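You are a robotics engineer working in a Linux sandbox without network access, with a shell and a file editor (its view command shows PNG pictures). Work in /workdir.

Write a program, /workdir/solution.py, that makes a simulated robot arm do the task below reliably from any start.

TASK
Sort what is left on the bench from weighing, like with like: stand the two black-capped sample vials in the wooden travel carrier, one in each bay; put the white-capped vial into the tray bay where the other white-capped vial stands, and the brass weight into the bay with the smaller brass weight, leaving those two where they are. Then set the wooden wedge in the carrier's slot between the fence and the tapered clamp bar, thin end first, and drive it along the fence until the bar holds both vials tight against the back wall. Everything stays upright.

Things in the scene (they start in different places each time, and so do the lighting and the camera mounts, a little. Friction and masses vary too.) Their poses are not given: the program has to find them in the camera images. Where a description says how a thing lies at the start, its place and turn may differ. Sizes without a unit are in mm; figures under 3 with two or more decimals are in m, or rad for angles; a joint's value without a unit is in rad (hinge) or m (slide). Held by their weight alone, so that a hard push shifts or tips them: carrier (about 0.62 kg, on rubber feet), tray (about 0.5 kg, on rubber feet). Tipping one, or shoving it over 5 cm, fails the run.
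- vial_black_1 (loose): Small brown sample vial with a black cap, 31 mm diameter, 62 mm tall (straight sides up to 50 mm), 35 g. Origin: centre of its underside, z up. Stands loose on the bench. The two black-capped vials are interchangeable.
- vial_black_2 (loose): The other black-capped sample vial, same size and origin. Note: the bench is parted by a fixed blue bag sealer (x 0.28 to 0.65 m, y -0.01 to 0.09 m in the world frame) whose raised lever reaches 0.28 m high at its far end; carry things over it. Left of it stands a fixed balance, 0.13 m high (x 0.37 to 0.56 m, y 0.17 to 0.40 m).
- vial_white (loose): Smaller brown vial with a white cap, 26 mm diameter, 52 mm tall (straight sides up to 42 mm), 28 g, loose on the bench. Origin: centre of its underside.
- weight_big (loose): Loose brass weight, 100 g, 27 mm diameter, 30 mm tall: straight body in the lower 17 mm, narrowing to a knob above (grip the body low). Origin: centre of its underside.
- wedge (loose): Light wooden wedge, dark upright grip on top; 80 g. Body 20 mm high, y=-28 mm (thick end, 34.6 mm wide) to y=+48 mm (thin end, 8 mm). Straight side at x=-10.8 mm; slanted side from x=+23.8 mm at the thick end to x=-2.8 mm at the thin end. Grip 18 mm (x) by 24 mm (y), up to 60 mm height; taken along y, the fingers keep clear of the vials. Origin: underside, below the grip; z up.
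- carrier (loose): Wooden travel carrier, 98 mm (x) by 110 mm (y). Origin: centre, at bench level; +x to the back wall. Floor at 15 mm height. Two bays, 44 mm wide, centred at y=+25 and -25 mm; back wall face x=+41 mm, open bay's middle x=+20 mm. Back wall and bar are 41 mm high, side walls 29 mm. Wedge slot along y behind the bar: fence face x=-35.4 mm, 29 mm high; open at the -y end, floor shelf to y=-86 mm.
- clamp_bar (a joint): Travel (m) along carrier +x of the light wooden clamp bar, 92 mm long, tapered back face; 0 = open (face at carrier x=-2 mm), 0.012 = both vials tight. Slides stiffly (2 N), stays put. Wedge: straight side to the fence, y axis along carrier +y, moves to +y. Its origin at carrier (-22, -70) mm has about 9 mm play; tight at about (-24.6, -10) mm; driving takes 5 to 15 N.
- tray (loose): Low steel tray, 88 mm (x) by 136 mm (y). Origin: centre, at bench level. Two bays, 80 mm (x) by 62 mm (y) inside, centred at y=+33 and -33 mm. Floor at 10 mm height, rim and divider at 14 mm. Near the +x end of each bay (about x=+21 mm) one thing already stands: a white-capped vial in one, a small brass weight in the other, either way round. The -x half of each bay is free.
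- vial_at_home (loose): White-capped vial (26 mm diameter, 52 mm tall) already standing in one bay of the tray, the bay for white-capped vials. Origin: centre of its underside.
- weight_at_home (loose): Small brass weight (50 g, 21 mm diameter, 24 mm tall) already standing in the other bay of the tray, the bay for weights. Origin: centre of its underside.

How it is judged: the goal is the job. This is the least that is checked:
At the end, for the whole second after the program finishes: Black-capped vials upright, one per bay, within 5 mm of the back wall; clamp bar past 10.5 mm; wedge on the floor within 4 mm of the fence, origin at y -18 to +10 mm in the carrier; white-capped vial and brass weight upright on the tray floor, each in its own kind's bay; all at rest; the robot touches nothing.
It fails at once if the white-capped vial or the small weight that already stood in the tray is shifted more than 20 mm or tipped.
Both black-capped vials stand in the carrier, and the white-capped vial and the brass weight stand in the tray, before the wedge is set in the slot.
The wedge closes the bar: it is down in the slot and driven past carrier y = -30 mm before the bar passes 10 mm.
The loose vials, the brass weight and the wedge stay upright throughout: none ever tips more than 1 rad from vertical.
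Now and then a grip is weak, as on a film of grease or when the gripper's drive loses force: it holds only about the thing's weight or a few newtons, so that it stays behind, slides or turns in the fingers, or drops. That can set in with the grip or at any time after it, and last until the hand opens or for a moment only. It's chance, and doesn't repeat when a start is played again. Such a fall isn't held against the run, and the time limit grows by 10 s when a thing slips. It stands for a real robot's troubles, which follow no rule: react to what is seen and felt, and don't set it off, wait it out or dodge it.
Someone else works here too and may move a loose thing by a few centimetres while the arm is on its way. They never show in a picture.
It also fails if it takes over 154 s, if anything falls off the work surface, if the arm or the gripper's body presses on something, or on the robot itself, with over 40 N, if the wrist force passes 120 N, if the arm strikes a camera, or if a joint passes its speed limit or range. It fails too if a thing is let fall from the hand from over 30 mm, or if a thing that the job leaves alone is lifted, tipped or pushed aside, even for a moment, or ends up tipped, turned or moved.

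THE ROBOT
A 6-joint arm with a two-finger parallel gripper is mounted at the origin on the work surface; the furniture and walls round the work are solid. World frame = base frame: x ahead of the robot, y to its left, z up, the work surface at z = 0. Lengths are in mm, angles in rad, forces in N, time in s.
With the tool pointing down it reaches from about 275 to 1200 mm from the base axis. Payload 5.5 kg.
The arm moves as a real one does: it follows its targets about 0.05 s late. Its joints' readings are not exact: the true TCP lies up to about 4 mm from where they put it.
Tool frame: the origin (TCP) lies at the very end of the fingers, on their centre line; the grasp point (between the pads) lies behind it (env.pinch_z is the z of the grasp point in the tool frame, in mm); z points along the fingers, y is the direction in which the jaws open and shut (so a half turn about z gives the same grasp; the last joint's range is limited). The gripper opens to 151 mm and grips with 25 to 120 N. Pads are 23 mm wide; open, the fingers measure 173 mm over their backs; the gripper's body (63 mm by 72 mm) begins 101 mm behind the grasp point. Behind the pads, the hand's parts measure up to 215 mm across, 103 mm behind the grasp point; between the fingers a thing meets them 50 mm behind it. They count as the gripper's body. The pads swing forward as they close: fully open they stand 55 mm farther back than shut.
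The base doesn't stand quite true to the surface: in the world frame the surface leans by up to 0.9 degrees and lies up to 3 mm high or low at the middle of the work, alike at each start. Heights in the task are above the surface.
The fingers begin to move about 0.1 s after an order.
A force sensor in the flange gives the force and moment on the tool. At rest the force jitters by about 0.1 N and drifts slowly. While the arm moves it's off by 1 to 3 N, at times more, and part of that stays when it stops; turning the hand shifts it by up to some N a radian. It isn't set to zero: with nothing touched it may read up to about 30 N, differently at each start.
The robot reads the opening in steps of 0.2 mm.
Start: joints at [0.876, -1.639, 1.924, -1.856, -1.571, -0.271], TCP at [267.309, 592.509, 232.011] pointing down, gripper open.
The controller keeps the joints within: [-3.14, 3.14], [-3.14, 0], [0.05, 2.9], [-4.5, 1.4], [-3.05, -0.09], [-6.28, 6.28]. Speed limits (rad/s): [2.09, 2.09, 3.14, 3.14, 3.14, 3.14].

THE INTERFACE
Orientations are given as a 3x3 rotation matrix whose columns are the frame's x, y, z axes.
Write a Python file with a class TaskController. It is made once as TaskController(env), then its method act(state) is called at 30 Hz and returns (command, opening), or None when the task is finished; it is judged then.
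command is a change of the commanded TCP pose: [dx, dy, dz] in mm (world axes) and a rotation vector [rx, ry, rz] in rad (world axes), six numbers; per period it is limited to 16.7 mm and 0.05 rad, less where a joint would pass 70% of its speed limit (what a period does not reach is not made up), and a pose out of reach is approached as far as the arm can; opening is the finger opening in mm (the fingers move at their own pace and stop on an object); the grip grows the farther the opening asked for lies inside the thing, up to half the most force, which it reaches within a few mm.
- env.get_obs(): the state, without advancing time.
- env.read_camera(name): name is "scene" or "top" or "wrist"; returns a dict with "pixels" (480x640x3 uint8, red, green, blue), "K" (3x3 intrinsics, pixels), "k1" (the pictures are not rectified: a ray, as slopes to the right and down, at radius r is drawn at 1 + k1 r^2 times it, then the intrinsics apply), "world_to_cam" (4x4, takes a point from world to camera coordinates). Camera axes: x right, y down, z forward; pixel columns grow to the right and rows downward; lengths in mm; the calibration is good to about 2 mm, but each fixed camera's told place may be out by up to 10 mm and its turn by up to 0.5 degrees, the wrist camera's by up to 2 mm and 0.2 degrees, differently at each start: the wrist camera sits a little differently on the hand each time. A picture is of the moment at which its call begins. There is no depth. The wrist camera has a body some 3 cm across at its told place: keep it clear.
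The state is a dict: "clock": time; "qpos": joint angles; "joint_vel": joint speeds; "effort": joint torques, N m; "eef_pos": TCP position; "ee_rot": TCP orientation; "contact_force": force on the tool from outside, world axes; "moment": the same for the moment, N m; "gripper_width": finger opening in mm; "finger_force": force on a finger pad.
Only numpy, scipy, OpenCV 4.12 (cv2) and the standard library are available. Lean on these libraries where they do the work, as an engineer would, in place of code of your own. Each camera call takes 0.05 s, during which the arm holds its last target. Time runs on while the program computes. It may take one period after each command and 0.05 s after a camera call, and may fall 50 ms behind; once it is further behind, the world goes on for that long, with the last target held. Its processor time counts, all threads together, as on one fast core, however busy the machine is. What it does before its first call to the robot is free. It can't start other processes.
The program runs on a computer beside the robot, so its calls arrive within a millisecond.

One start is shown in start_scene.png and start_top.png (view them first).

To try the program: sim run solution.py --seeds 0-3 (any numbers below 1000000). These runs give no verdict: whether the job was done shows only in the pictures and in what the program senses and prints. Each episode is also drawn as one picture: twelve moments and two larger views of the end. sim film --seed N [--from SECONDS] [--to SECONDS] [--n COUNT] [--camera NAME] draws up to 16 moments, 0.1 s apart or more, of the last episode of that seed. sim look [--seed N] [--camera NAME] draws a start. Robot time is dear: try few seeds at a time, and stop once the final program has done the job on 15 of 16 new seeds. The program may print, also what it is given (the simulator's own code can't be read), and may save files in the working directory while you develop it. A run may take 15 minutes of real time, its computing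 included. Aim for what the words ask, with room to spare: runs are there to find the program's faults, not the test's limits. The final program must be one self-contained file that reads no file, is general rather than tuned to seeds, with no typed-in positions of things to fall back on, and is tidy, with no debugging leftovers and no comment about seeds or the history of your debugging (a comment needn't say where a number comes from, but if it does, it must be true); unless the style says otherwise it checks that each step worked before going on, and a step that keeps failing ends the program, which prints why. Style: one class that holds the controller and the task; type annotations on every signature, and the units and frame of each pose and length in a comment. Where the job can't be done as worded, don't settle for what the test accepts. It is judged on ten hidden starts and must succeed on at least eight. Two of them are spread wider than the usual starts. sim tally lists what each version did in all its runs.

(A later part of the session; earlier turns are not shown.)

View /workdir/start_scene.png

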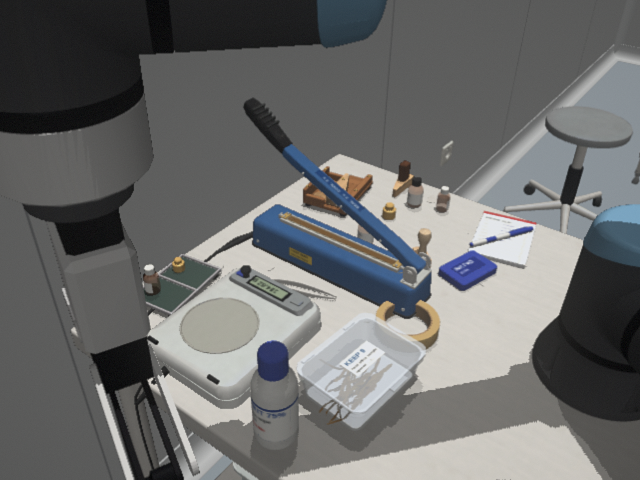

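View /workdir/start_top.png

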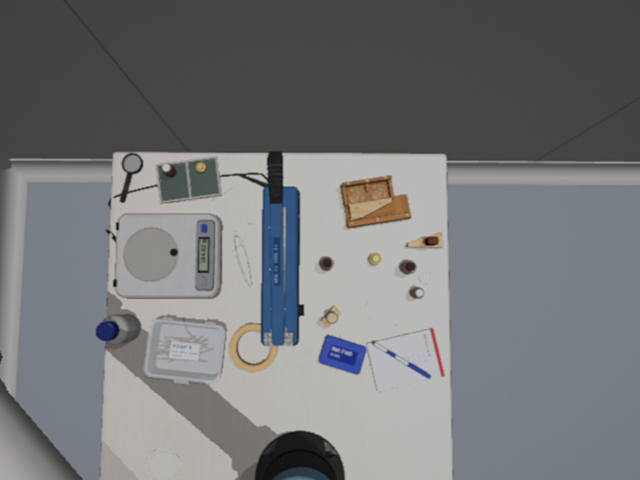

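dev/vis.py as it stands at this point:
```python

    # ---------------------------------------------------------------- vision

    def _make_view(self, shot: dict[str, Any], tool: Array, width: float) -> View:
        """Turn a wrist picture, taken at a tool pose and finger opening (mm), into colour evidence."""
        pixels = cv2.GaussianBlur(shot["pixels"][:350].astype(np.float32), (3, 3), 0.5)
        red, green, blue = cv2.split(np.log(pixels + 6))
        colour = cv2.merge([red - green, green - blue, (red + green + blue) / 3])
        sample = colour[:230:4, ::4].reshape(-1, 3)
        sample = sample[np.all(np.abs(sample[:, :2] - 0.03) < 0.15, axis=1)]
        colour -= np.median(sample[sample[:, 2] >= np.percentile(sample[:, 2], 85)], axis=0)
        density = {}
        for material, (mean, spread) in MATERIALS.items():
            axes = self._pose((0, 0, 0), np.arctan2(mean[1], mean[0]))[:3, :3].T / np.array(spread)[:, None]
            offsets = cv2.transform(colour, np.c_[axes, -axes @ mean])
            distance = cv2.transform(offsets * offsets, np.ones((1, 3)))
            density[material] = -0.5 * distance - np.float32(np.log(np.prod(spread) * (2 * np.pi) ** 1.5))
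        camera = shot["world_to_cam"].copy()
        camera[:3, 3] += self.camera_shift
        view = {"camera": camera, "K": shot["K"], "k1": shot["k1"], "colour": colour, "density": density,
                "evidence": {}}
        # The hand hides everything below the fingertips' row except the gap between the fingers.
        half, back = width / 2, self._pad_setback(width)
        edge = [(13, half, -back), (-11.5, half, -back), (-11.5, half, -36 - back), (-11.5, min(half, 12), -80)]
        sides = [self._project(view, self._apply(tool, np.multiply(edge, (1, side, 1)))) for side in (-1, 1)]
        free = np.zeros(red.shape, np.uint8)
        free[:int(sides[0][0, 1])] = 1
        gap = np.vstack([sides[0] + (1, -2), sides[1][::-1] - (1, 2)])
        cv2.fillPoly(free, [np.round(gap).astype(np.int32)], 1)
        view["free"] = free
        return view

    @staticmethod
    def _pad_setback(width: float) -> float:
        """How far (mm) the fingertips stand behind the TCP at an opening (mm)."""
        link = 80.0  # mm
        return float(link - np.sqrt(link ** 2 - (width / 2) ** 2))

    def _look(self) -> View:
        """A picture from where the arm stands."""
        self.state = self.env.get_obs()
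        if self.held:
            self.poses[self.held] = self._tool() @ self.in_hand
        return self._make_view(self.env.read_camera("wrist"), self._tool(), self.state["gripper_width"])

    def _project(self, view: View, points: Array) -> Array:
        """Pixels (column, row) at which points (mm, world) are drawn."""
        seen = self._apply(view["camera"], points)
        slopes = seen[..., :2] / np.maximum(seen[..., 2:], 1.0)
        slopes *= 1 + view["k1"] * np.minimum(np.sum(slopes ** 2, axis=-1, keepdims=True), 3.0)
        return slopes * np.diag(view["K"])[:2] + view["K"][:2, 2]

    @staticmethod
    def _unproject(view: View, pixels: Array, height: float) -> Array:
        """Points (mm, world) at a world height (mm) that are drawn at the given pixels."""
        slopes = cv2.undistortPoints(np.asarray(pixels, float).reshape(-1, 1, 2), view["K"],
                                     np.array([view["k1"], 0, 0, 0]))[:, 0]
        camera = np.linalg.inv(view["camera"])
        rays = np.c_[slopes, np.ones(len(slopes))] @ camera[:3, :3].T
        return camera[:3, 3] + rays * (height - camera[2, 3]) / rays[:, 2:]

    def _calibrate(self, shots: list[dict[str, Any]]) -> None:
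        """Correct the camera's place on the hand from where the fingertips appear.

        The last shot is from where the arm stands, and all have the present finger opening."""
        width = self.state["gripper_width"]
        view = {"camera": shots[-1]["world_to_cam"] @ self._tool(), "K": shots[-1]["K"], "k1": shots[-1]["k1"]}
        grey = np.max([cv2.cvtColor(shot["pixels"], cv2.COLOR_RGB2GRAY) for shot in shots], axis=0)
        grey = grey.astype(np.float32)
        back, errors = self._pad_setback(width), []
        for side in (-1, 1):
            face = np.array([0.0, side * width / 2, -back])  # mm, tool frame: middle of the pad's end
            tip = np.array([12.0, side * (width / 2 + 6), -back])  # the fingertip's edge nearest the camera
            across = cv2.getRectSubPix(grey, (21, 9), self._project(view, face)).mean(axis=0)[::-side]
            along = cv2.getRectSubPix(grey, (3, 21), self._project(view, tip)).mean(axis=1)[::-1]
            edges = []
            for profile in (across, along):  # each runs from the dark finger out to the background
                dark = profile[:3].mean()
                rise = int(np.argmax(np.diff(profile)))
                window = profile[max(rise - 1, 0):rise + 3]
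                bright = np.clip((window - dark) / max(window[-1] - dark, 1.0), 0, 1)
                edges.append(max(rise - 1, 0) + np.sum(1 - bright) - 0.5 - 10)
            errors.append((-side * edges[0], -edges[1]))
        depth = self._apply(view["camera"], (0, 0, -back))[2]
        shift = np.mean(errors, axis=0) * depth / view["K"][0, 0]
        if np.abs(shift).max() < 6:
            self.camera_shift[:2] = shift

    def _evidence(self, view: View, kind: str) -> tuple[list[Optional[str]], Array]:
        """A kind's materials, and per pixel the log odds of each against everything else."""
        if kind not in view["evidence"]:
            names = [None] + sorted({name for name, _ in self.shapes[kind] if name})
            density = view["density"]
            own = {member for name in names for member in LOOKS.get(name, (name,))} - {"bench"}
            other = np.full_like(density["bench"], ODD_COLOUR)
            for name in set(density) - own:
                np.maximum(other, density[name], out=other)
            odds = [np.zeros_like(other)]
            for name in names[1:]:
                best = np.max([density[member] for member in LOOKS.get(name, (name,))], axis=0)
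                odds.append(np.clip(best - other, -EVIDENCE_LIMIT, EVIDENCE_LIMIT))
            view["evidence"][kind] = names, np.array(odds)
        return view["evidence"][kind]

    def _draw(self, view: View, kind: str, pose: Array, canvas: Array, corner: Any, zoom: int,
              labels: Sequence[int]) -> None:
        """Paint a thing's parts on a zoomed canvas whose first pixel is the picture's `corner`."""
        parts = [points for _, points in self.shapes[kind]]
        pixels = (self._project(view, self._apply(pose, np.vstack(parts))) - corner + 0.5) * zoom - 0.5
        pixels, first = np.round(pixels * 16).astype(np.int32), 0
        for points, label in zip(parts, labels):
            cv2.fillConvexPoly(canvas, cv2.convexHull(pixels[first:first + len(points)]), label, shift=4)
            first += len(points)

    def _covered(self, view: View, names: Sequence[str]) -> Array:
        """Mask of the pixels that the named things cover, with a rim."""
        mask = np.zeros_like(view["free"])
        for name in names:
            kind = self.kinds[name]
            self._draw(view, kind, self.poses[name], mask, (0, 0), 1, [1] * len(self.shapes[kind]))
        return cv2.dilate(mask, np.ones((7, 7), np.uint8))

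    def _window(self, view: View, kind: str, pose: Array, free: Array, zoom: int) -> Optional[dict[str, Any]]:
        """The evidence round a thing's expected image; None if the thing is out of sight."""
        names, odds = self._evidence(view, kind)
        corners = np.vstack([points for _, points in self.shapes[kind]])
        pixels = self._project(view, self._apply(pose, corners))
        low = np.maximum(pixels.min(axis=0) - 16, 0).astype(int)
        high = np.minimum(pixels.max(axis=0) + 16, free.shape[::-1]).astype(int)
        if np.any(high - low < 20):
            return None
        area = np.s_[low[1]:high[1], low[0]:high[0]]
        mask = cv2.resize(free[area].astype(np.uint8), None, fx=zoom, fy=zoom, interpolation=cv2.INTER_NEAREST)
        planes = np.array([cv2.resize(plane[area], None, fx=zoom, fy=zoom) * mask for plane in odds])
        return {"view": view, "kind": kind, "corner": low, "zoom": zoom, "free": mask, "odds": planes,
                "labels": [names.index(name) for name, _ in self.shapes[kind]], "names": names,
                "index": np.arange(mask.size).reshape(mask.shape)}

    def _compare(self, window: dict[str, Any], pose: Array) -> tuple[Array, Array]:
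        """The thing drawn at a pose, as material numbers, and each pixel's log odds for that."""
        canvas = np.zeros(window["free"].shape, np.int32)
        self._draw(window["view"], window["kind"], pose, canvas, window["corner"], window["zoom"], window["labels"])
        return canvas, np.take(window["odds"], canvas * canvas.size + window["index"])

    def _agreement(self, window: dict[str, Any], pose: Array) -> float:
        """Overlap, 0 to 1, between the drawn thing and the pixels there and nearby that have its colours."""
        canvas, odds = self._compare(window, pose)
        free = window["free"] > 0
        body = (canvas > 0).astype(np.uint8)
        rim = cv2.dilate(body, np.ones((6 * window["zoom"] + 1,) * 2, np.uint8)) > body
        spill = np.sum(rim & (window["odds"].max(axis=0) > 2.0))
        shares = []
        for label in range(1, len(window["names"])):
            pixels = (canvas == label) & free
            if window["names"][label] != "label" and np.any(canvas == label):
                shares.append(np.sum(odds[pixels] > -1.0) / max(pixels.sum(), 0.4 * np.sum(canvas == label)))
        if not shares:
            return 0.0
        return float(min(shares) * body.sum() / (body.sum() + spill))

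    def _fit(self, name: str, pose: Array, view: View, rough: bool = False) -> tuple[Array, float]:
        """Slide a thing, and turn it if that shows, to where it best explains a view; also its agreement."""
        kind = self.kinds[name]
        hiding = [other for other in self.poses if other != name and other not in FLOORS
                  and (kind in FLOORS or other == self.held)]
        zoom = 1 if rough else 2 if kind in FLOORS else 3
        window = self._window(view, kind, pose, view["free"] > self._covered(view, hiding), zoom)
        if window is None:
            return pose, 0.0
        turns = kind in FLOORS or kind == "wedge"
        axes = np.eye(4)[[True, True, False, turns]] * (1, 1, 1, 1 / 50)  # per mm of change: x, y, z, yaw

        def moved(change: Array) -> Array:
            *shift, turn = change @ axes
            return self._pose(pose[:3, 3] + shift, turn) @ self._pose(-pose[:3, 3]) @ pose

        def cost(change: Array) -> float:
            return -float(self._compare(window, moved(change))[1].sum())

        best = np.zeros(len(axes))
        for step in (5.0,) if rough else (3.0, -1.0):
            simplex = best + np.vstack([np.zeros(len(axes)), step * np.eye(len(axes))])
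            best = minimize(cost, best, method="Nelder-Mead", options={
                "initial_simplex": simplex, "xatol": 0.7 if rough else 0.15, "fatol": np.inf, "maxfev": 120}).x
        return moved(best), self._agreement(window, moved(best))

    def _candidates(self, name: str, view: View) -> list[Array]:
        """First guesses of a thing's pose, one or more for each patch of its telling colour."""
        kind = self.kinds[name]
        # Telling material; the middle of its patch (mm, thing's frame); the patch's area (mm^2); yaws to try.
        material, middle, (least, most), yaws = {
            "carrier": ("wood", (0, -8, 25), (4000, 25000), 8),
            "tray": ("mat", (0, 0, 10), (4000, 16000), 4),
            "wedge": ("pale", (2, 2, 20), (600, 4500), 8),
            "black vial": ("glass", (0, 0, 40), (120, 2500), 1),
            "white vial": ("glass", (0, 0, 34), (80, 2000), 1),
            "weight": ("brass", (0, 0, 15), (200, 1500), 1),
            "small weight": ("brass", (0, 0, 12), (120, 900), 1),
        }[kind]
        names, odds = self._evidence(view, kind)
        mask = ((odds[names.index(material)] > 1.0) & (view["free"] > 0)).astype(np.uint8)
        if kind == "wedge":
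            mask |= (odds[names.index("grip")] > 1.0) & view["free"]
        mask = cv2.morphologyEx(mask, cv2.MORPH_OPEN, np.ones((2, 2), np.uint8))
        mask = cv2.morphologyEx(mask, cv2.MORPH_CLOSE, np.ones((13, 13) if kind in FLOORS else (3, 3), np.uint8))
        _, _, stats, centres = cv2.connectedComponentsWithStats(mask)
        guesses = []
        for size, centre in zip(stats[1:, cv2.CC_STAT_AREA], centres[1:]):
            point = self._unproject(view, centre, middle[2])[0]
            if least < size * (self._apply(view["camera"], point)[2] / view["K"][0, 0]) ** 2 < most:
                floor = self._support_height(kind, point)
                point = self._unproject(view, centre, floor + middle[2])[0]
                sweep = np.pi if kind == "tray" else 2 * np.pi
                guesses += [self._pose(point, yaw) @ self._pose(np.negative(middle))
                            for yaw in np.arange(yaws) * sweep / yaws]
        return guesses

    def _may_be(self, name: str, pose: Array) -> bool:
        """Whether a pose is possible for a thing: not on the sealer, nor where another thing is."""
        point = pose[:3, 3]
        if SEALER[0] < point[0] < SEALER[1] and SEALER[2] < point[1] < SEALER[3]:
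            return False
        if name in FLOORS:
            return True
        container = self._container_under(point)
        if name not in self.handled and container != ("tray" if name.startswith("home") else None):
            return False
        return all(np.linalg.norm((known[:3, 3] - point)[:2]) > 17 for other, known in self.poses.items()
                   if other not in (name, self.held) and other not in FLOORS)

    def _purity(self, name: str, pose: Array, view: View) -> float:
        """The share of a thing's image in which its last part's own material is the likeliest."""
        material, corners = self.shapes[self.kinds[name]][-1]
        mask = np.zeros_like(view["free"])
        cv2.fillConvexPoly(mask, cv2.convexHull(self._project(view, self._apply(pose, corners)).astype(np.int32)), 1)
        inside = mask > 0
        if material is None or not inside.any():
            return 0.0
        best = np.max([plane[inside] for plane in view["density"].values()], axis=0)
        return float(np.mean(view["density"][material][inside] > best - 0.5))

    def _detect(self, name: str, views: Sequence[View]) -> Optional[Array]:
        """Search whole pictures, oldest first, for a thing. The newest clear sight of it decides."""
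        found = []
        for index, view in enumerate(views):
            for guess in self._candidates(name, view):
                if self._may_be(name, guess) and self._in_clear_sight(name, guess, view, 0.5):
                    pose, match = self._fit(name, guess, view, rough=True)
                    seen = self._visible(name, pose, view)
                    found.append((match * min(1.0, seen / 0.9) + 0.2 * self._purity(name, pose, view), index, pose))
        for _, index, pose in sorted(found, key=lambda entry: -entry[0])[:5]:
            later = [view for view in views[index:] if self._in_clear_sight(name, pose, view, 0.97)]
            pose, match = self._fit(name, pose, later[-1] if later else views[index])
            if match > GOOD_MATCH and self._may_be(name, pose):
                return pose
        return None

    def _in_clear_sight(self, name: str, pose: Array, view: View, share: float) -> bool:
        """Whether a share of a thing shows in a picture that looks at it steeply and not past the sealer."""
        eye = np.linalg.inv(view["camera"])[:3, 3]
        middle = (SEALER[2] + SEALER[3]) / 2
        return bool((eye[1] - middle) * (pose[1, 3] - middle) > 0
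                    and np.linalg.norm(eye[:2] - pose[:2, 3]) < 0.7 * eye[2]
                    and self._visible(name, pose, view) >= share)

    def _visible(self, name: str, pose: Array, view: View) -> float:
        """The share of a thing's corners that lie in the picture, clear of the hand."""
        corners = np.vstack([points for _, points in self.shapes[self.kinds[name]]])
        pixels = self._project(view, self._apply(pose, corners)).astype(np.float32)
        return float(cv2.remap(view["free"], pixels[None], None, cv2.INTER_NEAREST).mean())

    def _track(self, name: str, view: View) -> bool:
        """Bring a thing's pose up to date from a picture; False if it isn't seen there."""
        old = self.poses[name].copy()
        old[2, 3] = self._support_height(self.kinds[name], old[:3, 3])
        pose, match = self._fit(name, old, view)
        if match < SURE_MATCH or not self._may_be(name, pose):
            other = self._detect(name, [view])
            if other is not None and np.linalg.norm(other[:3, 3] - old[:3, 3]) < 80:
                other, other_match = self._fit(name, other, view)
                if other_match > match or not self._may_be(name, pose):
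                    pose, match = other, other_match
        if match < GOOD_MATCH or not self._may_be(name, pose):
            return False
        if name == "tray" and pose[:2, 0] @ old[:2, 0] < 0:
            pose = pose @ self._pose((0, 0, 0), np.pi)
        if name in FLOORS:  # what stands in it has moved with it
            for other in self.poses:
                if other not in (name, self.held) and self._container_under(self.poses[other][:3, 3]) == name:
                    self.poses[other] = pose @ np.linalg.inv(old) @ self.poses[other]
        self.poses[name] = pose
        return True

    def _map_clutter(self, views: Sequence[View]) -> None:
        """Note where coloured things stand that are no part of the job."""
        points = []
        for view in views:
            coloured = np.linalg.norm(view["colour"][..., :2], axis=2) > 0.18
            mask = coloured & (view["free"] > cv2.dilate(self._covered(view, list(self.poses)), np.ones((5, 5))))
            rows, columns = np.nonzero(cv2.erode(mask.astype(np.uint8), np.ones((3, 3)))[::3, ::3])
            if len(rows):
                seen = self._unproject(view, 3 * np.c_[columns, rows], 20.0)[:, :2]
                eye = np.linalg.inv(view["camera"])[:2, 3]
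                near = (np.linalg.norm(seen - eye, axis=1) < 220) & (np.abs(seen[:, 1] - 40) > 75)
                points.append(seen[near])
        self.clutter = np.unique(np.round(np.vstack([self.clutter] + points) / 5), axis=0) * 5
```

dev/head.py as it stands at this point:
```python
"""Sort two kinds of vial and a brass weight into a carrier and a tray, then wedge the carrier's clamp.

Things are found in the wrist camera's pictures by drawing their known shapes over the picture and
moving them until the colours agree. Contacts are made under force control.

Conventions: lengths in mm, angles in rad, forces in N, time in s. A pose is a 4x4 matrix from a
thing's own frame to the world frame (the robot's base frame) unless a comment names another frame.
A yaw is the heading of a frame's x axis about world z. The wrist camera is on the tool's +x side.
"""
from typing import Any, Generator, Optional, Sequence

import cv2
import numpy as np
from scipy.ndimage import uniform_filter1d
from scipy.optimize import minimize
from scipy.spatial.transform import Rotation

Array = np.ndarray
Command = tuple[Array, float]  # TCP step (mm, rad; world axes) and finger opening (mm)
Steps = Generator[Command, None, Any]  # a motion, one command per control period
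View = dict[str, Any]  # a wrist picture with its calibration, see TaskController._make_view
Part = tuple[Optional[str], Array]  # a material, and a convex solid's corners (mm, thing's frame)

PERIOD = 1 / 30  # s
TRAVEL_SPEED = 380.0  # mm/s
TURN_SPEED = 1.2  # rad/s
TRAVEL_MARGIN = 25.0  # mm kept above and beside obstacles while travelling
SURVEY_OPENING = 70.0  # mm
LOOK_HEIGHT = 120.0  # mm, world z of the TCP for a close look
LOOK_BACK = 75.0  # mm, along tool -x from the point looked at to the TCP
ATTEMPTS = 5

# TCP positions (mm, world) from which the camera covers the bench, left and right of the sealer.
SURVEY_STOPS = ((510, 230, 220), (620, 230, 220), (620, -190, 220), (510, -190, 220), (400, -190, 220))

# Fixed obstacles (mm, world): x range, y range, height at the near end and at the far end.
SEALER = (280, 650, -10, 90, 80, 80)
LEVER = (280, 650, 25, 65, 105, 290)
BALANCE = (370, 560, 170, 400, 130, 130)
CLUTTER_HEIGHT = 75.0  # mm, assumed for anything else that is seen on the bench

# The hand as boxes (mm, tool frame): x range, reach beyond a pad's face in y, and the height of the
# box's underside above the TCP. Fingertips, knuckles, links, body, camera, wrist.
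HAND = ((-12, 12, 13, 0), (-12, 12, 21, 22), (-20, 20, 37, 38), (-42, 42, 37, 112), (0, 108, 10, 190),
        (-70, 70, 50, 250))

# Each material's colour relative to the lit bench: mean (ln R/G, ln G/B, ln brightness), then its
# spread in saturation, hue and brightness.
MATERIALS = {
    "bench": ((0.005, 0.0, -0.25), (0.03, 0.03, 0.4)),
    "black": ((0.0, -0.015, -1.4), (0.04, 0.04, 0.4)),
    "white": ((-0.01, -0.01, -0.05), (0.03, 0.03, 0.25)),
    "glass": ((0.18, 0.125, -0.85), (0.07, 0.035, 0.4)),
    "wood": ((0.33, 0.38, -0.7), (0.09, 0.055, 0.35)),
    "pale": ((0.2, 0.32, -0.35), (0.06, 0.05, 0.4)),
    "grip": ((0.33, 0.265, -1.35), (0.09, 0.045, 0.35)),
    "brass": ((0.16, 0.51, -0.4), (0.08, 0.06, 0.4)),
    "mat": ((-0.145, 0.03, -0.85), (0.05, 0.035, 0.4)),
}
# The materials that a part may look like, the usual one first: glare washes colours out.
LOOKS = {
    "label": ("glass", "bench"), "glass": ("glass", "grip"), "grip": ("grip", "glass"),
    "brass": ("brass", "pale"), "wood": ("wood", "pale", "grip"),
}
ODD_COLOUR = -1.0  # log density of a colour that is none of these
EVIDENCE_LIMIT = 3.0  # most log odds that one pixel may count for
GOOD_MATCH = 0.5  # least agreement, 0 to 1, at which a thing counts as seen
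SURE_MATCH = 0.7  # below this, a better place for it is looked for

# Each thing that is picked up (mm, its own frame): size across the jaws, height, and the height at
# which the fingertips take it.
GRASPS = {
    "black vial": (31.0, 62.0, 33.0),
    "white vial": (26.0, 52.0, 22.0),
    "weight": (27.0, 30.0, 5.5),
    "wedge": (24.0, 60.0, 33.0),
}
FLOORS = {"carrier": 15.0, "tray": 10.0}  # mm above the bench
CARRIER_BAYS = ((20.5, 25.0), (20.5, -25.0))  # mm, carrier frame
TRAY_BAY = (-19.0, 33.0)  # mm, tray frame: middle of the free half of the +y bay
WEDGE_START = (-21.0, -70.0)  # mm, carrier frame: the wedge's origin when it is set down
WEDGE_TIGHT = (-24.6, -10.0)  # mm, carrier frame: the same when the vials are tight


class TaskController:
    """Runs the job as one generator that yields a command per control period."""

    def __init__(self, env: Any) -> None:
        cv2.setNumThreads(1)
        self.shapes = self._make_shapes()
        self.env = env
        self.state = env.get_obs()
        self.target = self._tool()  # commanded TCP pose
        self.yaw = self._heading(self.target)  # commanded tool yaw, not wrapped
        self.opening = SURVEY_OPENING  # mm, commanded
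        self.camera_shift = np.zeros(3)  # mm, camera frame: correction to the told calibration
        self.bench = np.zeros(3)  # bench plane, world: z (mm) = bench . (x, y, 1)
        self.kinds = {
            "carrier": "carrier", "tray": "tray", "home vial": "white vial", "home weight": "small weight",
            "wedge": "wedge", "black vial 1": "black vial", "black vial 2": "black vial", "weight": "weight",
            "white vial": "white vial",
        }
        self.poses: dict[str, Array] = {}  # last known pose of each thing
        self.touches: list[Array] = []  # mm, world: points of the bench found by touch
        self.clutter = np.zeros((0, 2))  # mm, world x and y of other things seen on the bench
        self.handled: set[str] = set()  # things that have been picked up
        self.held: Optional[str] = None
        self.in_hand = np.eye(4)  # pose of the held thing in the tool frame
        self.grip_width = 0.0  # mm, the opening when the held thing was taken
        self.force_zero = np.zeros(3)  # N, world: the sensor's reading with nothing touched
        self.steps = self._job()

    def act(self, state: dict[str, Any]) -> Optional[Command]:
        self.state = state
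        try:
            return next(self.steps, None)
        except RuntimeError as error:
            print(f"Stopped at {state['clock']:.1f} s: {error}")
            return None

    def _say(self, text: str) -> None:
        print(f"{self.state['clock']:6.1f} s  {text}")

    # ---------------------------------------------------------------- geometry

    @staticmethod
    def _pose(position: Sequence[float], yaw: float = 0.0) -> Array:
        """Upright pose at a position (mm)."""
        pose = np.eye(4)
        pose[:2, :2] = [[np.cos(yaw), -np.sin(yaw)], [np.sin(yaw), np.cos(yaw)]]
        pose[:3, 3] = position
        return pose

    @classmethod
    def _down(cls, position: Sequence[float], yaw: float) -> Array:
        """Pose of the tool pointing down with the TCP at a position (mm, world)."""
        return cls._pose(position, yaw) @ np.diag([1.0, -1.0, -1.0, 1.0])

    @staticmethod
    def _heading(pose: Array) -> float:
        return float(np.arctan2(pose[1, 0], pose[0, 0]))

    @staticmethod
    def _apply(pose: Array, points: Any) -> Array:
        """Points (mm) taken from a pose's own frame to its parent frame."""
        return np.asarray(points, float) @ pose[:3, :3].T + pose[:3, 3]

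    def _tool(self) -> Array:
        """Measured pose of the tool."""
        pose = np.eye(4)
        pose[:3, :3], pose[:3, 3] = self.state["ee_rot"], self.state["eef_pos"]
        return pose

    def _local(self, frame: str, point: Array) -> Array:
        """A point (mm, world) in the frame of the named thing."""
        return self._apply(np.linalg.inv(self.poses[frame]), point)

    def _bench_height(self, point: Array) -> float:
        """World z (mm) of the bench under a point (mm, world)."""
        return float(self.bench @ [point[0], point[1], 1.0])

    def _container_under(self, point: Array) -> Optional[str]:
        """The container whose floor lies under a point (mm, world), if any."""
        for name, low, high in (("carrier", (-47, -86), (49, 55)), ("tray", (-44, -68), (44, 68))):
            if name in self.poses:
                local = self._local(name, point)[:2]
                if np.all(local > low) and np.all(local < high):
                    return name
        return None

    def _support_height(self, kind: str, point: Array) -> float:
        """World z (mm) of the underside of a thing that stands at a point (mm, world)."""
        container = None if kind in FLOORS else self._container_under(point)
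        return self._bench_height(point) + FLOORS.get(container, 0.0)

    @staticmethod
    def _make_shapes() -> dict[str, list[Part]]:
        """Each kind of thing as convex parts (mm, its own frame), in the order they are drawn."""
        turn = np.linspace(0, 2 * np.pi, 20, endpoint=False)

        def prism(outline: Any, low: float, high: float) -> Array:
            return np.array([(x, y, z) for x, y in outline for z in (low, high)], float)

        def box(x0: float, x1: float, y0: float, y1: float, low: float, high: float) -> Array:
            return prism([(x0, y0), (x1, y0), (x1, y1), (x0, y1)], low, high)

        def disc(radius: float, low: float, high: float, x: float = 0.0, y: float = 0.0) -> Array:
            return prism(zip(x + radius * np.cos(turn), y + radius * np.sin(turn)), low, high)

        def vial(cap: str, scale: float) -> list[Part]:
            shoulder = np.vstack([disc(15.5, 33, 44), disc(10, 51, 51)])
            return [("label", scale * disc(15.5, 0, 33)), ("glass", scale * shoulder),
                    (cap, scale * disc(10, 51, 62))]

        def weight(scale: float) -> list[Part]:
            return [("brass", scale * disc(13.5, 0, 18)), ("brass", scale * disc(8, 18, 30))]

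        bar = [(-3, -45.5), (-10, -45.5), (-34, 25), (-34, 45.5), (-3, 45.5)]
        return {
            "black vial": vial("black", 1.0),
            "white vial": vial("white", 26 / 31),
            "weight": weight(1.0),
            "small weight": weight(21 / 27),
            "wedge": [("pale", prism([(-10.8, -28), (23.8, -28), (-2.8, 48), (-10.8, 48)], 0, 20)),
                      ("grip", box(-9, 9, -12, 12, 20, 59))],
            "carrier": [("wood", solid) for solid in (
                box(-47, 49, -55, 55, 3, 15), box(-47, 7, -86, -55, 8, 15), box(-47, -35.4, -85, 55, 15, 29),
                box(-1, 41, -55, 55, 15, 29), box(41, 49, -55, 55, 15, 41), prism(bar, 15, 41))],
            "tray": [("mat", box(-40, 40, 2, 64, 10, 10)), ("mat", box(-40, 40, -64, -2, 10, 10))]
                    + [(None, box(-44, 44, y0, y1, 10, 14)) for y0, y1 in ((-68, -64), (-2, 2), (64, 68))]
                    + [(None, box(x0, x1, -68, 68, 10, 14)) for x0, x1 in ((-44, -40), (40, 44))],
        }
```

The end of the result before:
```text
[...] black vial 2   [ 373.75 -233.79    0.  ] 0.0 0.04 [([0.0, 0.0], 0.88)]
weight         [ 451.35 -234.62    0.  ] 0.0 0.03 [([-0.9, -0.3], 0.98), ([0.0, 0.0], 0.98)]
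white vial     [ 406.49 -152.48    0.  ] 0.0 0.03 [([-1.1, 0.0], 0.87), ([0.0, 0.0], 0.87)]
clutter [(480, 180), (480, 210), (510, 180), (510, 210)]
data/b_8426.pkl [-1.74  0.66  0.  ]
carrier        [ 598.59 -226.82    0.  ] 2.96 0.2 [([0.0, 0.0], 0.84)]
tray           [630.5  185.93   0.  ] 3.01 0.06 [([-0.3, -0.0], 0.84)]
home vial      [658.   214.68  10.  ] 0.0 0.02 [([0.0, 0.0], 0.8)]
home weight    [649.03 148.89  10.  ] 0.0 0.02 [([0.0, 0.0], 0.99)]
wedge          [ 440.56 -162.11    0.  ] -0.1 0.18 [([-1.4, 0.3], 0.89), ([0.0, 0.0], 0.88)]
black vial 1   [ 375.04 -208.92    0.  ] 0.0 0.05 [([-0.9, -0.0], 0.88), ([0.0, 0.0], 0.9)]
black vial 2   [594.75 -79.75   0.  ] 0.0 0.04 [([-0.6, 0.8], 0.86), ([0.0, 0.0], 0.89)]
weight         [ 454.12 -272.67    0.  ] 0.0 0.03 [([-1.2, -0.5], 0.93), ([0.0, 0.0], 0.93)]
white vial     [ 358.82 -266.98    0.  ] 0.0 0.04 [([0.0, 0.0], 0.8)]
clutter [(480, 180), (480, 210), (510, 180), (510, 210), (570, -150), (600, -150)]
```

```bash
cd /workdir; python3 - <<'E'
v=open('dev/vis.py').read()
v=v.replace("if material is None or not inside.any():","if name in FLOORS or not inside.any():")
v=v[:v.index('    def _map_clutter')]+'''    def _map_clutter(self, view: View) -> None:
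        """Note where, in the part of the bench in view, coloured things stand that are no part of the job."""
        eye = np.linalg.inv(view["camera"])[:2, 3]
        clear = view["free"] > cv2.dilate(self._covered(view, list(self.poses)), np.ones((5, 5)))
        coloured = np.linalg.norm(view["colour"][..., :2], axis=2) > 0.18
        rows, columns = np.nonzero(cv2.erode((coloured & clear).astype(np.uint8), np.ones((3, 3)))[::3, ::3])
        if len(self.clutter):
            pixels = self._project(view, np.c_[self.clutter, np.full(len(self.clutter), 20.0)]).astype(np.float32)
            in_view = cv2.remap(view["free"], pixels[None], None, cv2.INTER_NEAREST)[0] > 0
            self.clutter = self.clutter[~in_view | (np.linalg.norm(self.clutter - eye, axis=1) > 220)]
        if len(rows):
            seen = self._unproject(view, 3 * np.c_[columns, rows], 20.0)[:, :2]
            beside_sealer = (seen[:, 1] < SEALER[2] - 25) | (seen[:, 1] > SEALER[3] + 25)
            seen = seen[beside_sealer & (np.linalg.norm(seen - eye, axis=1) < 220)]
            self.clutter = np.vstack([self.clutter, np.unique(np.round(seen / 5), axis=0) * 5])
'''
open('dev/vis.py','w').write(v)
E
cat > dev/mot.py <<'E'

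    # ---------------------------------------------------------------- keeping clear

    def _obstacles(self, skip: Sequence[Optional[str]] = ()) -> Array:
        """Everything in the way as upright columns: world x, y and top (mm)."""
        columns = [np.c_[self.clutter, np.full(len(self.clutter), CLUTTER_HEIGHT)]]
        for x0, x1, y0, y1, near, far in (SEALER, LEVER, BALANCE):
            x, y = np.meshgrid(np.linspace(x0, x1, (x1 - x0) // 12), np.linspace(y0, y1, (y1 - y0) // 12))
            columns.append(np.c_[x.ravel(), y.ravel(), np.interp(x.ravel(), (x0, x1), (near, far))])
        for name, pose in self.poses.items():
            if name not in skip and name != self.held:
                for _, corners in self.shapes[self.kinds[name]]:
                    corners = self._apply(pose, corners)
                    outline = cv2.convexHull(corners[:, :2].astype(np.float32))[:, 0]
                    points = np.vstack([np.linspace(a, b, 2 + int(np.linalg.norm(b - a) / 8))[1:]
                                        for a, b in zip(outline, np.roll(outline, 1, axis=0))])
                    columns.append(np.c_[points, np.full(len(points), corners[:, 2].max())])
        return np.vstack(columns)

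    def _gaps(self, obstacles: Array, place: Array, yaw: float, opening: float) -> tuple[Array, Array]:
        """Per box of the hand and per obstacle: their level distance (mm), and the world z (mm) of
        the TCP at which the box's underside is level with the obstacle's top. `place` is world x, y."""
        boxes = [(x0, x1, opening / 2 + reach, low) for x0, x1, reach, low in HAND]
        if self.held:
            corners = self._apply(self.in_hand, np.vstack([part for _, part in self.shapes[self.kinds[self.held]]]))
            boxes.append((corners[:, 0].min(), corners[:, 0].max(), np.abs(corners[:, 1]).max(), -corners[:, 2].max()))
        x0, x1, half, low = np.array(boxes).T[..., None]
        x, y = ((obstacles[:, :2] - place[:2]) @ self._pose((0, 0, 0), yaw)[:2, :2]).T
        return np.hypot(np.maximum(np.maximum(x0 - x, x - x1), 0), np.maximum(np.abs(y) - half, 0)), obstacles[:, 2] - low

    def _safe_height(self, obstacles: Array, place: Array, yaw: float, opening: float) -> float:
        """Least world z (mm) of the TCP at which the hand may travel over a place (mm, world)."""
        distance, level = self._gaps(obstacles, place, yaw, opening)
        return float(np.max(level[distance < TRAVEL_MARGIN], initial=0.0) + TRAVEL_MARGIN)

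    def _choose_yaw(self, tcp: Array, opening: float, skip: Sequence[Optional[str]],
                    yaws: Optional[Sequence[float]] = None) -> tuple[float, float]:
        """The tool yaw with the most room, for the least turning, at a TCP position (mm, world); and
        that room (mm)."""
        everything, obstacles, options = self._obstacles(), self._obstacles(skip), []
        obstacles = obstacles[np.linalg.norm(obstacles[:, :2] - tcp[:2], axis=1) < 160]
        for heading in np.radians(np.arange(-180, 180, 10)) if yaws is None else yaws:
            turns = [yaw for yaw in heading + 2 * np.pi * np.arange(-1, 2) if abs(yaw) < 3.7]
            yaw = min(turns, key=lambda turn: abs(turn - self.yaw))
            distance, level = self._gaps(obstacles, tcp, yaw, opening)
            room = np.min(np.maximum(distance, tcp[2] - level), axis=1, initial=50.0)[:len(HAND)]
            wanted = np.array([14, 14, 14, 25, 30, 30])  # mm, per box of the hand
            look = self._look_point(everything, tcp, yaw, opening)
            cost = np.sum(np.maximum(wanted - room, 0) ** 2) + 12 * abs(yaw - self.yaw) + 3 * abs(yaw) + 0.3 * look[2]
            options.append((cost, yaw, room.min()))
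        return min(options)[1:]

    def _look_point(self, obstacles: Array, point: Array, yaw: float, opening: float) -> Array:
        """TCP position (mm, world) that puts the camera nearly above a point (mm, world)."""
        place = point[:2] - LOOK_BACK * np.array([np.cos(yaw), np.sin(yaw)])
        return np.r_[place, max(LOOK_HEIGHT, self._safe_height(obstacles, place, yaw, opening))]

    # ---------------------------------------------------------------- motion

    def _command(self, pose: Array) -> Command:
        """The command that takes the commanded TCP pose to a new one."""
        turn = Rotation.from_matrix(pose[:3, :3] @ self.target[:3, :3].T).as_rotvec()
        step, self.target = np.r_[pose[:3, 3] - self.target[:3, 3], turn], pose
        return step, self.opening

    def _nudge(self, shift: Any) -> Command:
        """The command that moves the commanded TCP by a shift (mm, world)."""
        return self._command(self._pose(shift) @ self.target)

    def _wait(self, seconds: float) -> Steps:
        for _ in range(round(seconds / PERIOD)):
            yield self._nudge((0, 0, 0))

    def _settle(self) -> Steps:
        """Wait in free space for the arm to stop, and take the force there as zero."""
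        yield from self._wait(0.1)
        readings = []
        for _ in range(3):
            yield self._nudge((0, 0, 0))
            readings.append(self.state["contact_force"])
        self.force_zero = np.mean(readings, axis=0)

    def _force(self) -> Array:
        """Force (N, world) on the tool from what it touches."""
        return self.state["contact_force"] - self.force_zero

    def _follow(self, waypoints: Sequence[Array], speed: float, rounding: float) -> Steps:
        """Run through waypoints (world x, y, z in mm, and yaw) at a speed (mm/s), rounding the
        corners over a time (s)."""
        points = np.vstack([np.r_[self.target[:3, 3], self.yaw], *waypoints])
        legs = np.diff(points, axis=0)
        times = np.maximum(np.linalg.norm(legs[:, :3], axis=1) / speed, np.abs(legs[:, 3]) / TURN_SPEED)
        times = np.r_[0, np.cumsum(times + 1e-6)]
        span = 2 * round(rounding / PERIOD / 2) + 1
        clock = np.arange(2 - span, times[-1] / PERIOD + span) * PERIOD
        path = np.column_stack([np.interp(clock, times, column) for column in points.T])
        for _ in range(2):
            path = uniform_filter1d(path, span, axis=0, mode="nearest")
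        for *position, self.yaw in [*path, points[-1]]:
            yield self._command(self._down(position, self.yaw))

    def _line(self, goal: Array, speed: float = 150.0, yaw: Optional[float] = None) -> Steps:
        """A short straight move of the TCP to a goal (mm, world)."""
        yield from self._follow([np.r_[goal, self.yaw if yaw is None else yaw]], speed, 0.13)

    def _rise(self, height: float, speed: float = 150.0) -> Steps:
        """Straight up until the TCP is at a world height (mm)."""
        if height > self.target[2, 3]:
            yield from self._line(np.r_[self.target[:2, 3], height], speed)

    def _travel(self, goal: Array, yaw: float) -> Steps:
        """Up, across above all obstacles and down to a TCP position (mm, world) and yaw."""
        start, end = np.r_[self.target[:3, 3], self.yaw], np.r_[goal, yaw]
        obstacles, opening = self._obstacles(), max(self.opening, self.state["gripper_width"])
        count = 2 + int(max(np.linalg.norm((end - start)[:2]) / 25, abs(yaw - self.yaw) / 0.3))
        cruise = max(self._safe_height(obstacles, point, point[3], opening) for point in np.linspace(start, end, count))
        over = [np.r_[point[:2], max(point[2], cruise), point[3]] for point in (start, end)]
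        yield from self._follow(over + [end], TRAVEL_SPEED, 0.25)
        yield from self._settle()
        if np.linalg.norm(self.state["eef_pos"] - goal) > 1.5:  # a joint's speed limit cut some steps short
            yield from self._wait(0.2)
            self.target = self._tool()
            self.yaw += (self._heading(self.target) - self.yaw + np.pi) % (2 * np.pi) - np.pi
            yield from self._line(goal, yaw=yaw)
            yield from self._settle()
            if np.linalg.norm(self.state["eef_pos"] - goal) > 3:
                raise RuntimeError(f"the arm does not reach {np.round(goal)}")

    def _lower(self, height: float, speed: float, force: float) -> Steps:
        """Straight down to a world height (mm) at a speed (mm/s). True if a force (N) stopped it first;
        the hand then rests where it met it."""
        pace = 0.0
        while self.target[2, 3] > height + 1e-6:
            left = self.target[2, 3] - height
            pace = min(pace + 600 * PERIOD, speed, 15 + 8 * left)
            yield self._nudge((0, 0, -min(pace * PERIOD, left)))
            if self._force()[2] > force:
                yield self._nudge((0, 0, self.state["eef_pos"][2] - self.target[2, 3]))
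                return True
        return False

    def _ease(self, force: float) -> Steps:
        """Back off upward until the hand presses down with less than a force (N)."""
        yield from self._wait(0.1)
        for _ in range(30):
            if self._force()[2] < force:
                return
            yield self._nudge((0, 0, min(0.02 * self._force()[2], 0.4)))

    def _fingers(self, opening: float) -> Steps:
        """Ask for an opening (mm) and wait until the fingers stand still."""
        self.opening = opening
        yield from self._wait(0.17)
        widths = []
        while len(widths) < 3 or (abs(widths[-1] - widths[-3]) > 0.3 and len(widths) < 45):
            yield self._nudge((0, 0, 0))
            widths.append(self.state["gripper_width"])

    # ---------------------------------------------------------------- the job

    def _job(self) -> Steps:
        yield from self._survey()
        yield from self._probe_bench()
        waiting = ["black vial 1", "black vial 2", "weight", "white vial"]
        while waiting:
            name = max(waiting, key=lambda thing: min(self._grasp(thing)[2], 6.0))
            yield from self._put_away(name)
            waiting.remove(name)
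        yield from self._clamp()
        self._say("done")

    def _survey(self) -> Steps:
        """Photograph the bench, calibrate the camera on the fingertips and find everything."""
        shots, tools = [], []
        yield from self._rise(300.0, TRAVEL_SPEED)
        for stop in SURVEY_STOPS:
            yield from self._travel(np.array(stop, float), 0.0)
            self.state = self.env.get_obs()
            tools.append(self._tool())
            shots.append(self.env.read_camera("wrist"))
        self._calibrate(shots)
        views = [self._make_view(shot, tool, self.state["gripper_width"]) for shot, tool in zip(shots, tools)]
        for name in self.kinds:
            pose = self._detect(name, views)
            if pose is None:
                raise RuntimeError(f"the {name} is not to be seen")
            self.poses[name] = pose
        if self._local("tray", self.poses["home vial"][:3, 3])[0] < 0:
            self.poses["tray"] = self.poses["tray"] @ self._pose((0, 0, 0), np.pi)
        for view in views:
            self._map_clutter(view)

    def _note_touch(self, point: Array) -> None:
        """Refit the bench plane with one more point of it (mm, world), keeping its lean small."""
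        self.touches.append(point)
        x, y, z = np.array(self.touches).T
        lean = 80.0 * np.eye(2, 3)  # a lean of 1/80 weighs as much as a miss of 1 mm
        self.bench = np.linalg.lstsq(np.vstack([np.c_[x, y, np.ones_like(x)], lean]), np.r_[z, 0, 0], rcond=None)[0]
        for name, pose in self.poses.items():
            if name != self.held:
                pose[2, 3] = self._support_height(self.kinds[name], pose[:3, 3])

    def _probe_bench(self) -> Steps:
        """Touch the bench with the shut fingers at a free spot among the loose things."""
        loose = np.array([pose[:2, 3] for name, pose in self.poses.items() if name in GRASPS or "black" in name])
        spots = np.mgrid[0:1:9j, 0:1:9j].reshape(2, -1).T * np.ptp(loose, axis=0) + loose.min(axis=0)
        obstacles = self._obstacles()

        def merit(spot: Array) -> float:
            distance, level = self._gaps(obstacles, spot, self.yaw, 0.0)
            room = np.min(np.maximum(distance, -level))
            return min(room, 45.0) - 0.05 * np.linalg.norm(spot - loose.mean(axis=0))

        spot = max(spots, key=merit)
        self.opening = 0.0
        yield from self._travel(np.r_[spot, 80.0], self.yaw)
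        if (yield from self._lower(14.0, 90.0, 8.0)) or not (yield from self._lower(-14.0, 15.0, 4.0)):
            raise RuntimeError("the bench is not where it should be")
        yield from self._ease(3.0)
        self._note_touch(self.state["eef_pos"].copy())
        yield from self._rise(80.0, 250.0)

    def _grasp(self, name: str) -> tuple[Array, float, float]:
        """Where to take a thing: TCP position (mm, world), yaw, and the room (mm) the open hand has there."""
        size, _, height = GRASPS[self.kinds[name]]
        pose = self.poses[name]
        tcp = pose[:3, 3] + (0, 0, height - self._pad_setback(size))
        yaws = self._heading(pose) + np.array([0, np.pi]) if name == "wedge" else None
        return tcp, *self._choose_yaw(tcp, size + GRASP_PLAY, [name], yaws)

    def _inspect(self, point: Array, yaw: float) -> Steps:
        """Look down on a point (mm, world) and update all that shows; gives the names of those seen."""
        opening = max(self.opening, self.state["gripper_width"])
        yield from self._travel(self._look_point(self._obstacles(), point, yaw, opening), yaw)
        view = self._look()
        seen = {name for name in self.poses if name != self.held
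                and np.linalg.norm(self.poses[name][:2, 3] - point[:2]) < 150
                and self._in_clear_sight(name, self.poses[name], view, 0.7) and self._track(name, view)}
        self._map_clutter(view)
        return seen

    def _search(self, name: str) -> Steps:
        """Look over the bench, nearest part first, for a thing that is not where it was."""
        self._say(f"looking for the {name}")
        last = self.poses[name][:2, 3]
        for stop in sorted(SURVEY_STOPS, key=lambda stop: np.linalg.norm(last - stop[:2] - (LOOK_BACK, 0))):
            yield from self._travel(np.array(stop, float), 0.0)
            pose = self._detect(name, [self._look()])
            if pose is not None:
                self.poses[name] = pose
                return
        raise RuntimeError(f"the {name} is lost")

    def _reach(self, name: str) -> Steps:
        """Bring the open fingers down round a thing, watching that it stays put. True if they are there."""
        size, top, _ = GRASPS[self.kinds[name]]
        self.opening = size + GRASP_PLAY
        tcp, yaw, _ = self._grasp(name)
        if name not in (yield from self._inspect(tcp, yaw)):
            yield from self._search(name)
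            return False
        tcp, yaw, _ = self._grasp(name)
        above = self.poses[name][2, 3] + 76.0
        yield from self._travel(np.r_[tcp[:2], above], yaw)
        if not self._track(name, self._look()) or np.linalg.norm(self.poses[name][:2, 3] - tcp[:2]) > 5:
            self._say(f"the {name} has been moved")
            return False
        if name == "wedge":
            yaw += (self._heading(self.poses[name]) - yaw + np.pi / 2) % np.pi - np.pi / 2
        yield from self._line(np.r_[self.poses[name][:2, 3], above], yaw=yaw)
        blocked = yield from self._lower(tcp[2], 90.0, 7.0)
        yield from self._wait(0.1)
        if blocked and self.target[2, 3] < tcp[2] + 3:  # the fingertips met the bench
            yield from self._rise(self.target[2, 3] + 3)
        elif blocked:
            self._say(f"the fingers met something above the {name}")
            yield from self._rise(above)
            return False
        pose, match = self._fit(name, self.poses[name], self._look())
        if match < GOOD_MATCH or np.linalg.norm(pose[:2, 3] - self.target[:2, 3]) > 5:
            self._say(f"the {name} is not between the fingers")
            yield from self._rise(above)
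            return False
        return True

    def _close_on(self, name: str) -> Steps:
        """Grip the thing between the fingers and see how it sits. True if it is held."""
        size = GRASPS[self.kinds[name]][0]
        yield from self._fingers(size - 12)
        self.grip_width = self.state["gripper_width"]
        pose, match = self._fit(name, self.poses[name], self._look())
        if abs(self.grip_width - size) > 2.5 or match < GOOD_MATCH:
            self._say(f"no proper grip on the {name}")
            return False
        self.handled.add(name)
        self.held, self.in_hand = name, np.linalg.inv(self._tool()) @ pose
        return True

    def _slip(self) -> float:
        """How far (mm) the held thing's image has moved in the hand; infinite if it is gone."""
        view = self._look()
        pose, match = self._fit(self.held, self.poses[self.held], view)
        if match < GOOD_MATCH or self.state["gripper_width"] < self.grip_width - 4:
            return np.inf
        return float(np.linalg.norm(pose[:3, 3] - self.poses[self.held][:3, 3]))

    def _let_go(self, name: str) -> Steps:
        """Open the fingers a little and draw them up clear of a thing."""
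        if self.held:
            self.poses[name] = self._tool() @ self.in_hand
        self.held = None
        yield from self._fingers(GRASPS[self.kinds[name]][0] + RELEASE_PLAY)
        yield from self._rise(self._support_height(self.kinds[name], self.target[:3, 3]) + 80.0)

    def _pick(self, name: str) -> Steps:
        """Take a thing and lift it a little to try the grip. True if it came along."""
        if not (yield from self._reach(name)):
            return False
        if (yield from self._close_on(name)):
            low = self.target[2, 3]
            yield from self._rise(low + 12.0, 60.0)
            yield from self._settle()
            if self._slip() < SLIP_LIMIT:
                return True
            self._say(f"the {name} slips")
            yield from self._lower(low, 30.0, 4.0)
        self.held = None
        yield from self._let_go(name)
        return False

    def _goal(self, name: str) -> tuple[str, Array]:
        """The container a thing belongs in, and its pose there."""
        if name == "wedge":
            container, place = "carrier", WEDGE_START
        elif self.kinds[name] == "black vial":
            container, place = "carrier", CARRIER_BAYS[name.endswith("2")]
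        else:
            home = self.poses["home weight" if name == "weight" else "home vial"]
            container, place = "tray", np.multiply(TRAY_BAY, (1, np.sign(self._local("tray", home[:3, 3])[1])))
        return container, self.poses[container] @ self._pose((*place, FLOORS[container]))

    def _release_pose(self, name: str, yaw: float) -> tuple[Array, float]:
        """TCP position (mm, world) and yaw, near the given one, that put the held thing at its goal."""
        goal = self._goal(name)[1]
        if name == "wedge":
            yaw += (self._heading(goal) - yaw + np.pi / 2) % np.pi - np.pi / 2
        return goal[:3, 3] - self._apply(self._down((0, 0, 0), yaw), self.in_hand[:3, 3]), yaw

    def _set_down(self, name: str) -> Steps:
        """Carry the held thing to its goal and lower it until it stands there. True if it does."""
        container, goal = self._goal(name)
        size, _, height = GRASPS[self.kinds[name]]
        yaws = None
        if name == "wedge":
            yaws = [self._heading(goal) + (0 if self.in_hand[0, 0] > 0 else np.pi)]
        yaw, _ = self._choose_yaw(goal[:3, 3] + (0, 0, height), size + RELEASE_PLAY, [container], yaws)
        for _ in range(ATTEMPTS):
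            if container not in (yield from self._inspect(self.poses[container][:3, 3], yaw)):
                yield from self._search(container)
                continue
            tcp, yaw = self._release_pose(name, yaw)
            above = tcp[2] + 40.0
            yield from self._travel(np.r_[tcp[:2], above], yaw)
            slip = self._slip()
            if slip == np.inf:
                self._say(f"the {name} has dropped")
                return False
            pose, match = self._fit(container, self.poses[container], self._look())
            if np.linalg.norm(pose[:3, 3] - self.poses[container][:3, 3]) > 4:
                self._say(f"the {container} has been moved")
                continue
            if not (yield from self._lower(tcp[2] + 9.0 + 3 * slip, 50.0, 6.0)):
                yield from self._lower(tcp[2] - 9.0, 15.0, 4.0)
            yield from self._ease(4.0)
            gap = self.state["eef_pos"][2] - tcp[2]
            if gap < 9.0 + 3 * slip:
                if slip < SLIP_LIMIT and gap > -8.0:
                    self._note_touch(np.r_[tcp[:2], self._bench_height(tcp) + gap])
                return True
            self._say(f"the {name} met something above its place")
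            yield from self._rise(above)
        raise RuntimeError(f"the {name} does not go into the {container}")

    def _is_put_away(self, name: str) -> bool:
        """Whether a thing, as last seen, stands in its bay."""
        container, goal = self._goal(name)
        miss = self._apply(np.linalg.inv(goal), self.poses[name][:3, 3])
        return bool(np.all(np.abs(miss[:2]) < (8.0 if container == "carrier" else (9.0, 16.0))))

    def _put_away(self, name: str) -> Steps:
        """Move a thing to its bay and see that it stands there."""
        for _ in range(ATTEMPTS):
            if (yield from self._pick(name)):
                yield from self._set_down(name)
                yield from self._let_go(name)
                if name in (yield from self._inspect(self.poses[name][:3, 3], self.yaw)) and self._is_put_away(name):
                    self._say(f"the {name} stands in its bay")
                    return
        raise RuntimeError(f"the {name} could not be put away in {ATTEMPTS} tries")

    def _drive(self) -> Steps:
        """Slide the held wedge along the fence until it is tight, giving way sideways and pressing it down."""
        axes = self.poses["carrier"][:3, :3]
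        for _ in range(round(10 / PERIOD)):
            x, y, _ = self._local("carrier", (self._tool() @ self.in_hand)[:3, 3])
            side, ahead, up = axes.T @ self._force()
            if y > WEDGE_TIGHT[1] + 5 or (y > WEDGE_TIGHT[1] - 6 and -ahead > 22) or -ahead > 35:
                break
            step = (np.clip(0.01 * (side - 2), -0.3, 0.3) if y > -48 else np.clip(WEDGE_TIGHT[0] + 1 - x, -0.15, 0.15),
                    (25.0 if y < WEDGE_TIGHT[1] - 12 else 10.0) * PERIOD,
                    np.clip(0.006 * (up - 5), -0.2, 0.2))
            yield self._nudge(axes @ step)
        for _ in range(10):
            yield self._nudge(np.clip(0.01 * self._force(), -0.3, 0.3))

    def _clamp(self) -> Steps:
        """Set the wedge in the slot and drive it home."""
        for _ in range(ATTEMPTS):
            if (yield from self._pick("wedge")):
                if (yield from self._set_down("wedge")):
                    yield from self._drive()
                yield from self._let_go("wedge")
                seen = yield from self._inspect(self.poses["carrier"][:3, 3], self.yaw)
                self._say(f"{seen} " + str([np.round(self._local("carrier", self.poses[n][:3, 3]), 1) for n in ("wedge", "black vial 1", "black vial 2")]))
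                return
        raise RuntimeError("the wedge could not be driven home")
E
sed -i 's/^ATTEMPTS = 5/GRASP_PLAY = 22.0  # mm by which the fingers are wider than a thing they reach for\nRELEASE_PLAY = 10.0  # mm, the same when they let go\nSLIP_LIMIT = 1.5  # mm of apparent movement in the hand that counts as a slip\nATTEMPTS = 5/' dev/head.py
cat > dev/log.py <<'E'


import pickle as _pk, os as _os
_Base = TaskController
class _Env:
    def __init__(s, env, log): s.env=env; s.log=log
    def get_obs(s): return s.env.get_obs()
    def read_camera(s, n):
        st=s.env.get_obs(); d=s.env.read_camera(n); s.log['shots'].append(dict(d, st=st, name=n)); return d
class TaskController(_Base):
    def __init__(s, env):
        s.log={'shots':[], 'ticks':[], 'fits':[], 'say':[]}; top=env.get_obs()['contact_force']; s.tag=int(abs(top[0])*1e4)
        super().__init__(_Env(env, s.log))
    def _say(s, t):
        s.log['say'].append((s.state['clock'],t)); super()._say(t)
    def _make_view(s, shot, *a):
        v=super()._make_view(shot, *a); v['id']=[i for i,d in enumerate(s.log['shots']) if d['pixels'] is shot['pixels']][0]; return v
    def _fit(s, name, pose, view, rough=False, **k):
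        r=super()._fit(name, pose, view, rough, **k)
        if not rough: s.log['fits'].append((view['id'], name, pose.copy(), r[0].copy(), r[1], s.held))
        return r
    def act(s, st):
        try: r=super().act(st)
        except Exception:
            import traceback; print(traceback.format_exc()); r=None
        g=s.steps; nm=[]
        while g is not None and g.gi_frame is not None: nm.append(g.gi_code.co_name); g=g.gi_yieldfrom
        s.log['ticks'].append((st['clock'], *st['eef_pos'], *s.target[:3,3], *(st['contact_force']-s.force_zero), st['gripper_width'], st['finger_force'], s.yaw, '/'.join(nm[1:]), s.held))
        if r is None or st['clock']>175:
            s.log.update(shift=s.camera_shift, touches=s.touches, poses=s.poses)
            _pk.dump(s.log, open(f'/workdir/data/r_{s.tag}.pkl','wb')); print('log', s.tag, np.round(s.touches,1).tolist()); return None
        return r
E
cat > dev/mk.sh <<'E'
cd /workdir; cat dev/head.py dev/vis.py dev/mot.py > solution.py; cp solution.py dev/core.py; cat solution.py dev/log.py > dev/run.py
E
sh dev/mk.sh; sim run dev/run.py --seeds 0
```

```text
seed 0: ran (38.12 s, 1.0 s of it while the program computed)
  peaks (forces smoothed over 0.04 s; joint_speed as a share of its limit): {'wrist_N': 29.99, 'joint_speed': 0.35}
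  printed:
      17.2 s  no proper grip on the black vial 1
      21.9 s  no proper grip on the black vial 1
      26.5 s  no proper grip on the black vial 1
      31.2 s  no proper grip on the black vial 1
      35.9 s  no proper grip on the black vial 1
    Stopped at 36.8 s: the black vial 1 could not be put away in 5 tries
    log 39022 [[474.8, -278.3, -1.1]]
seed 0 drawn, picture: /workdir/pics/film_9_0.png
1 run
```

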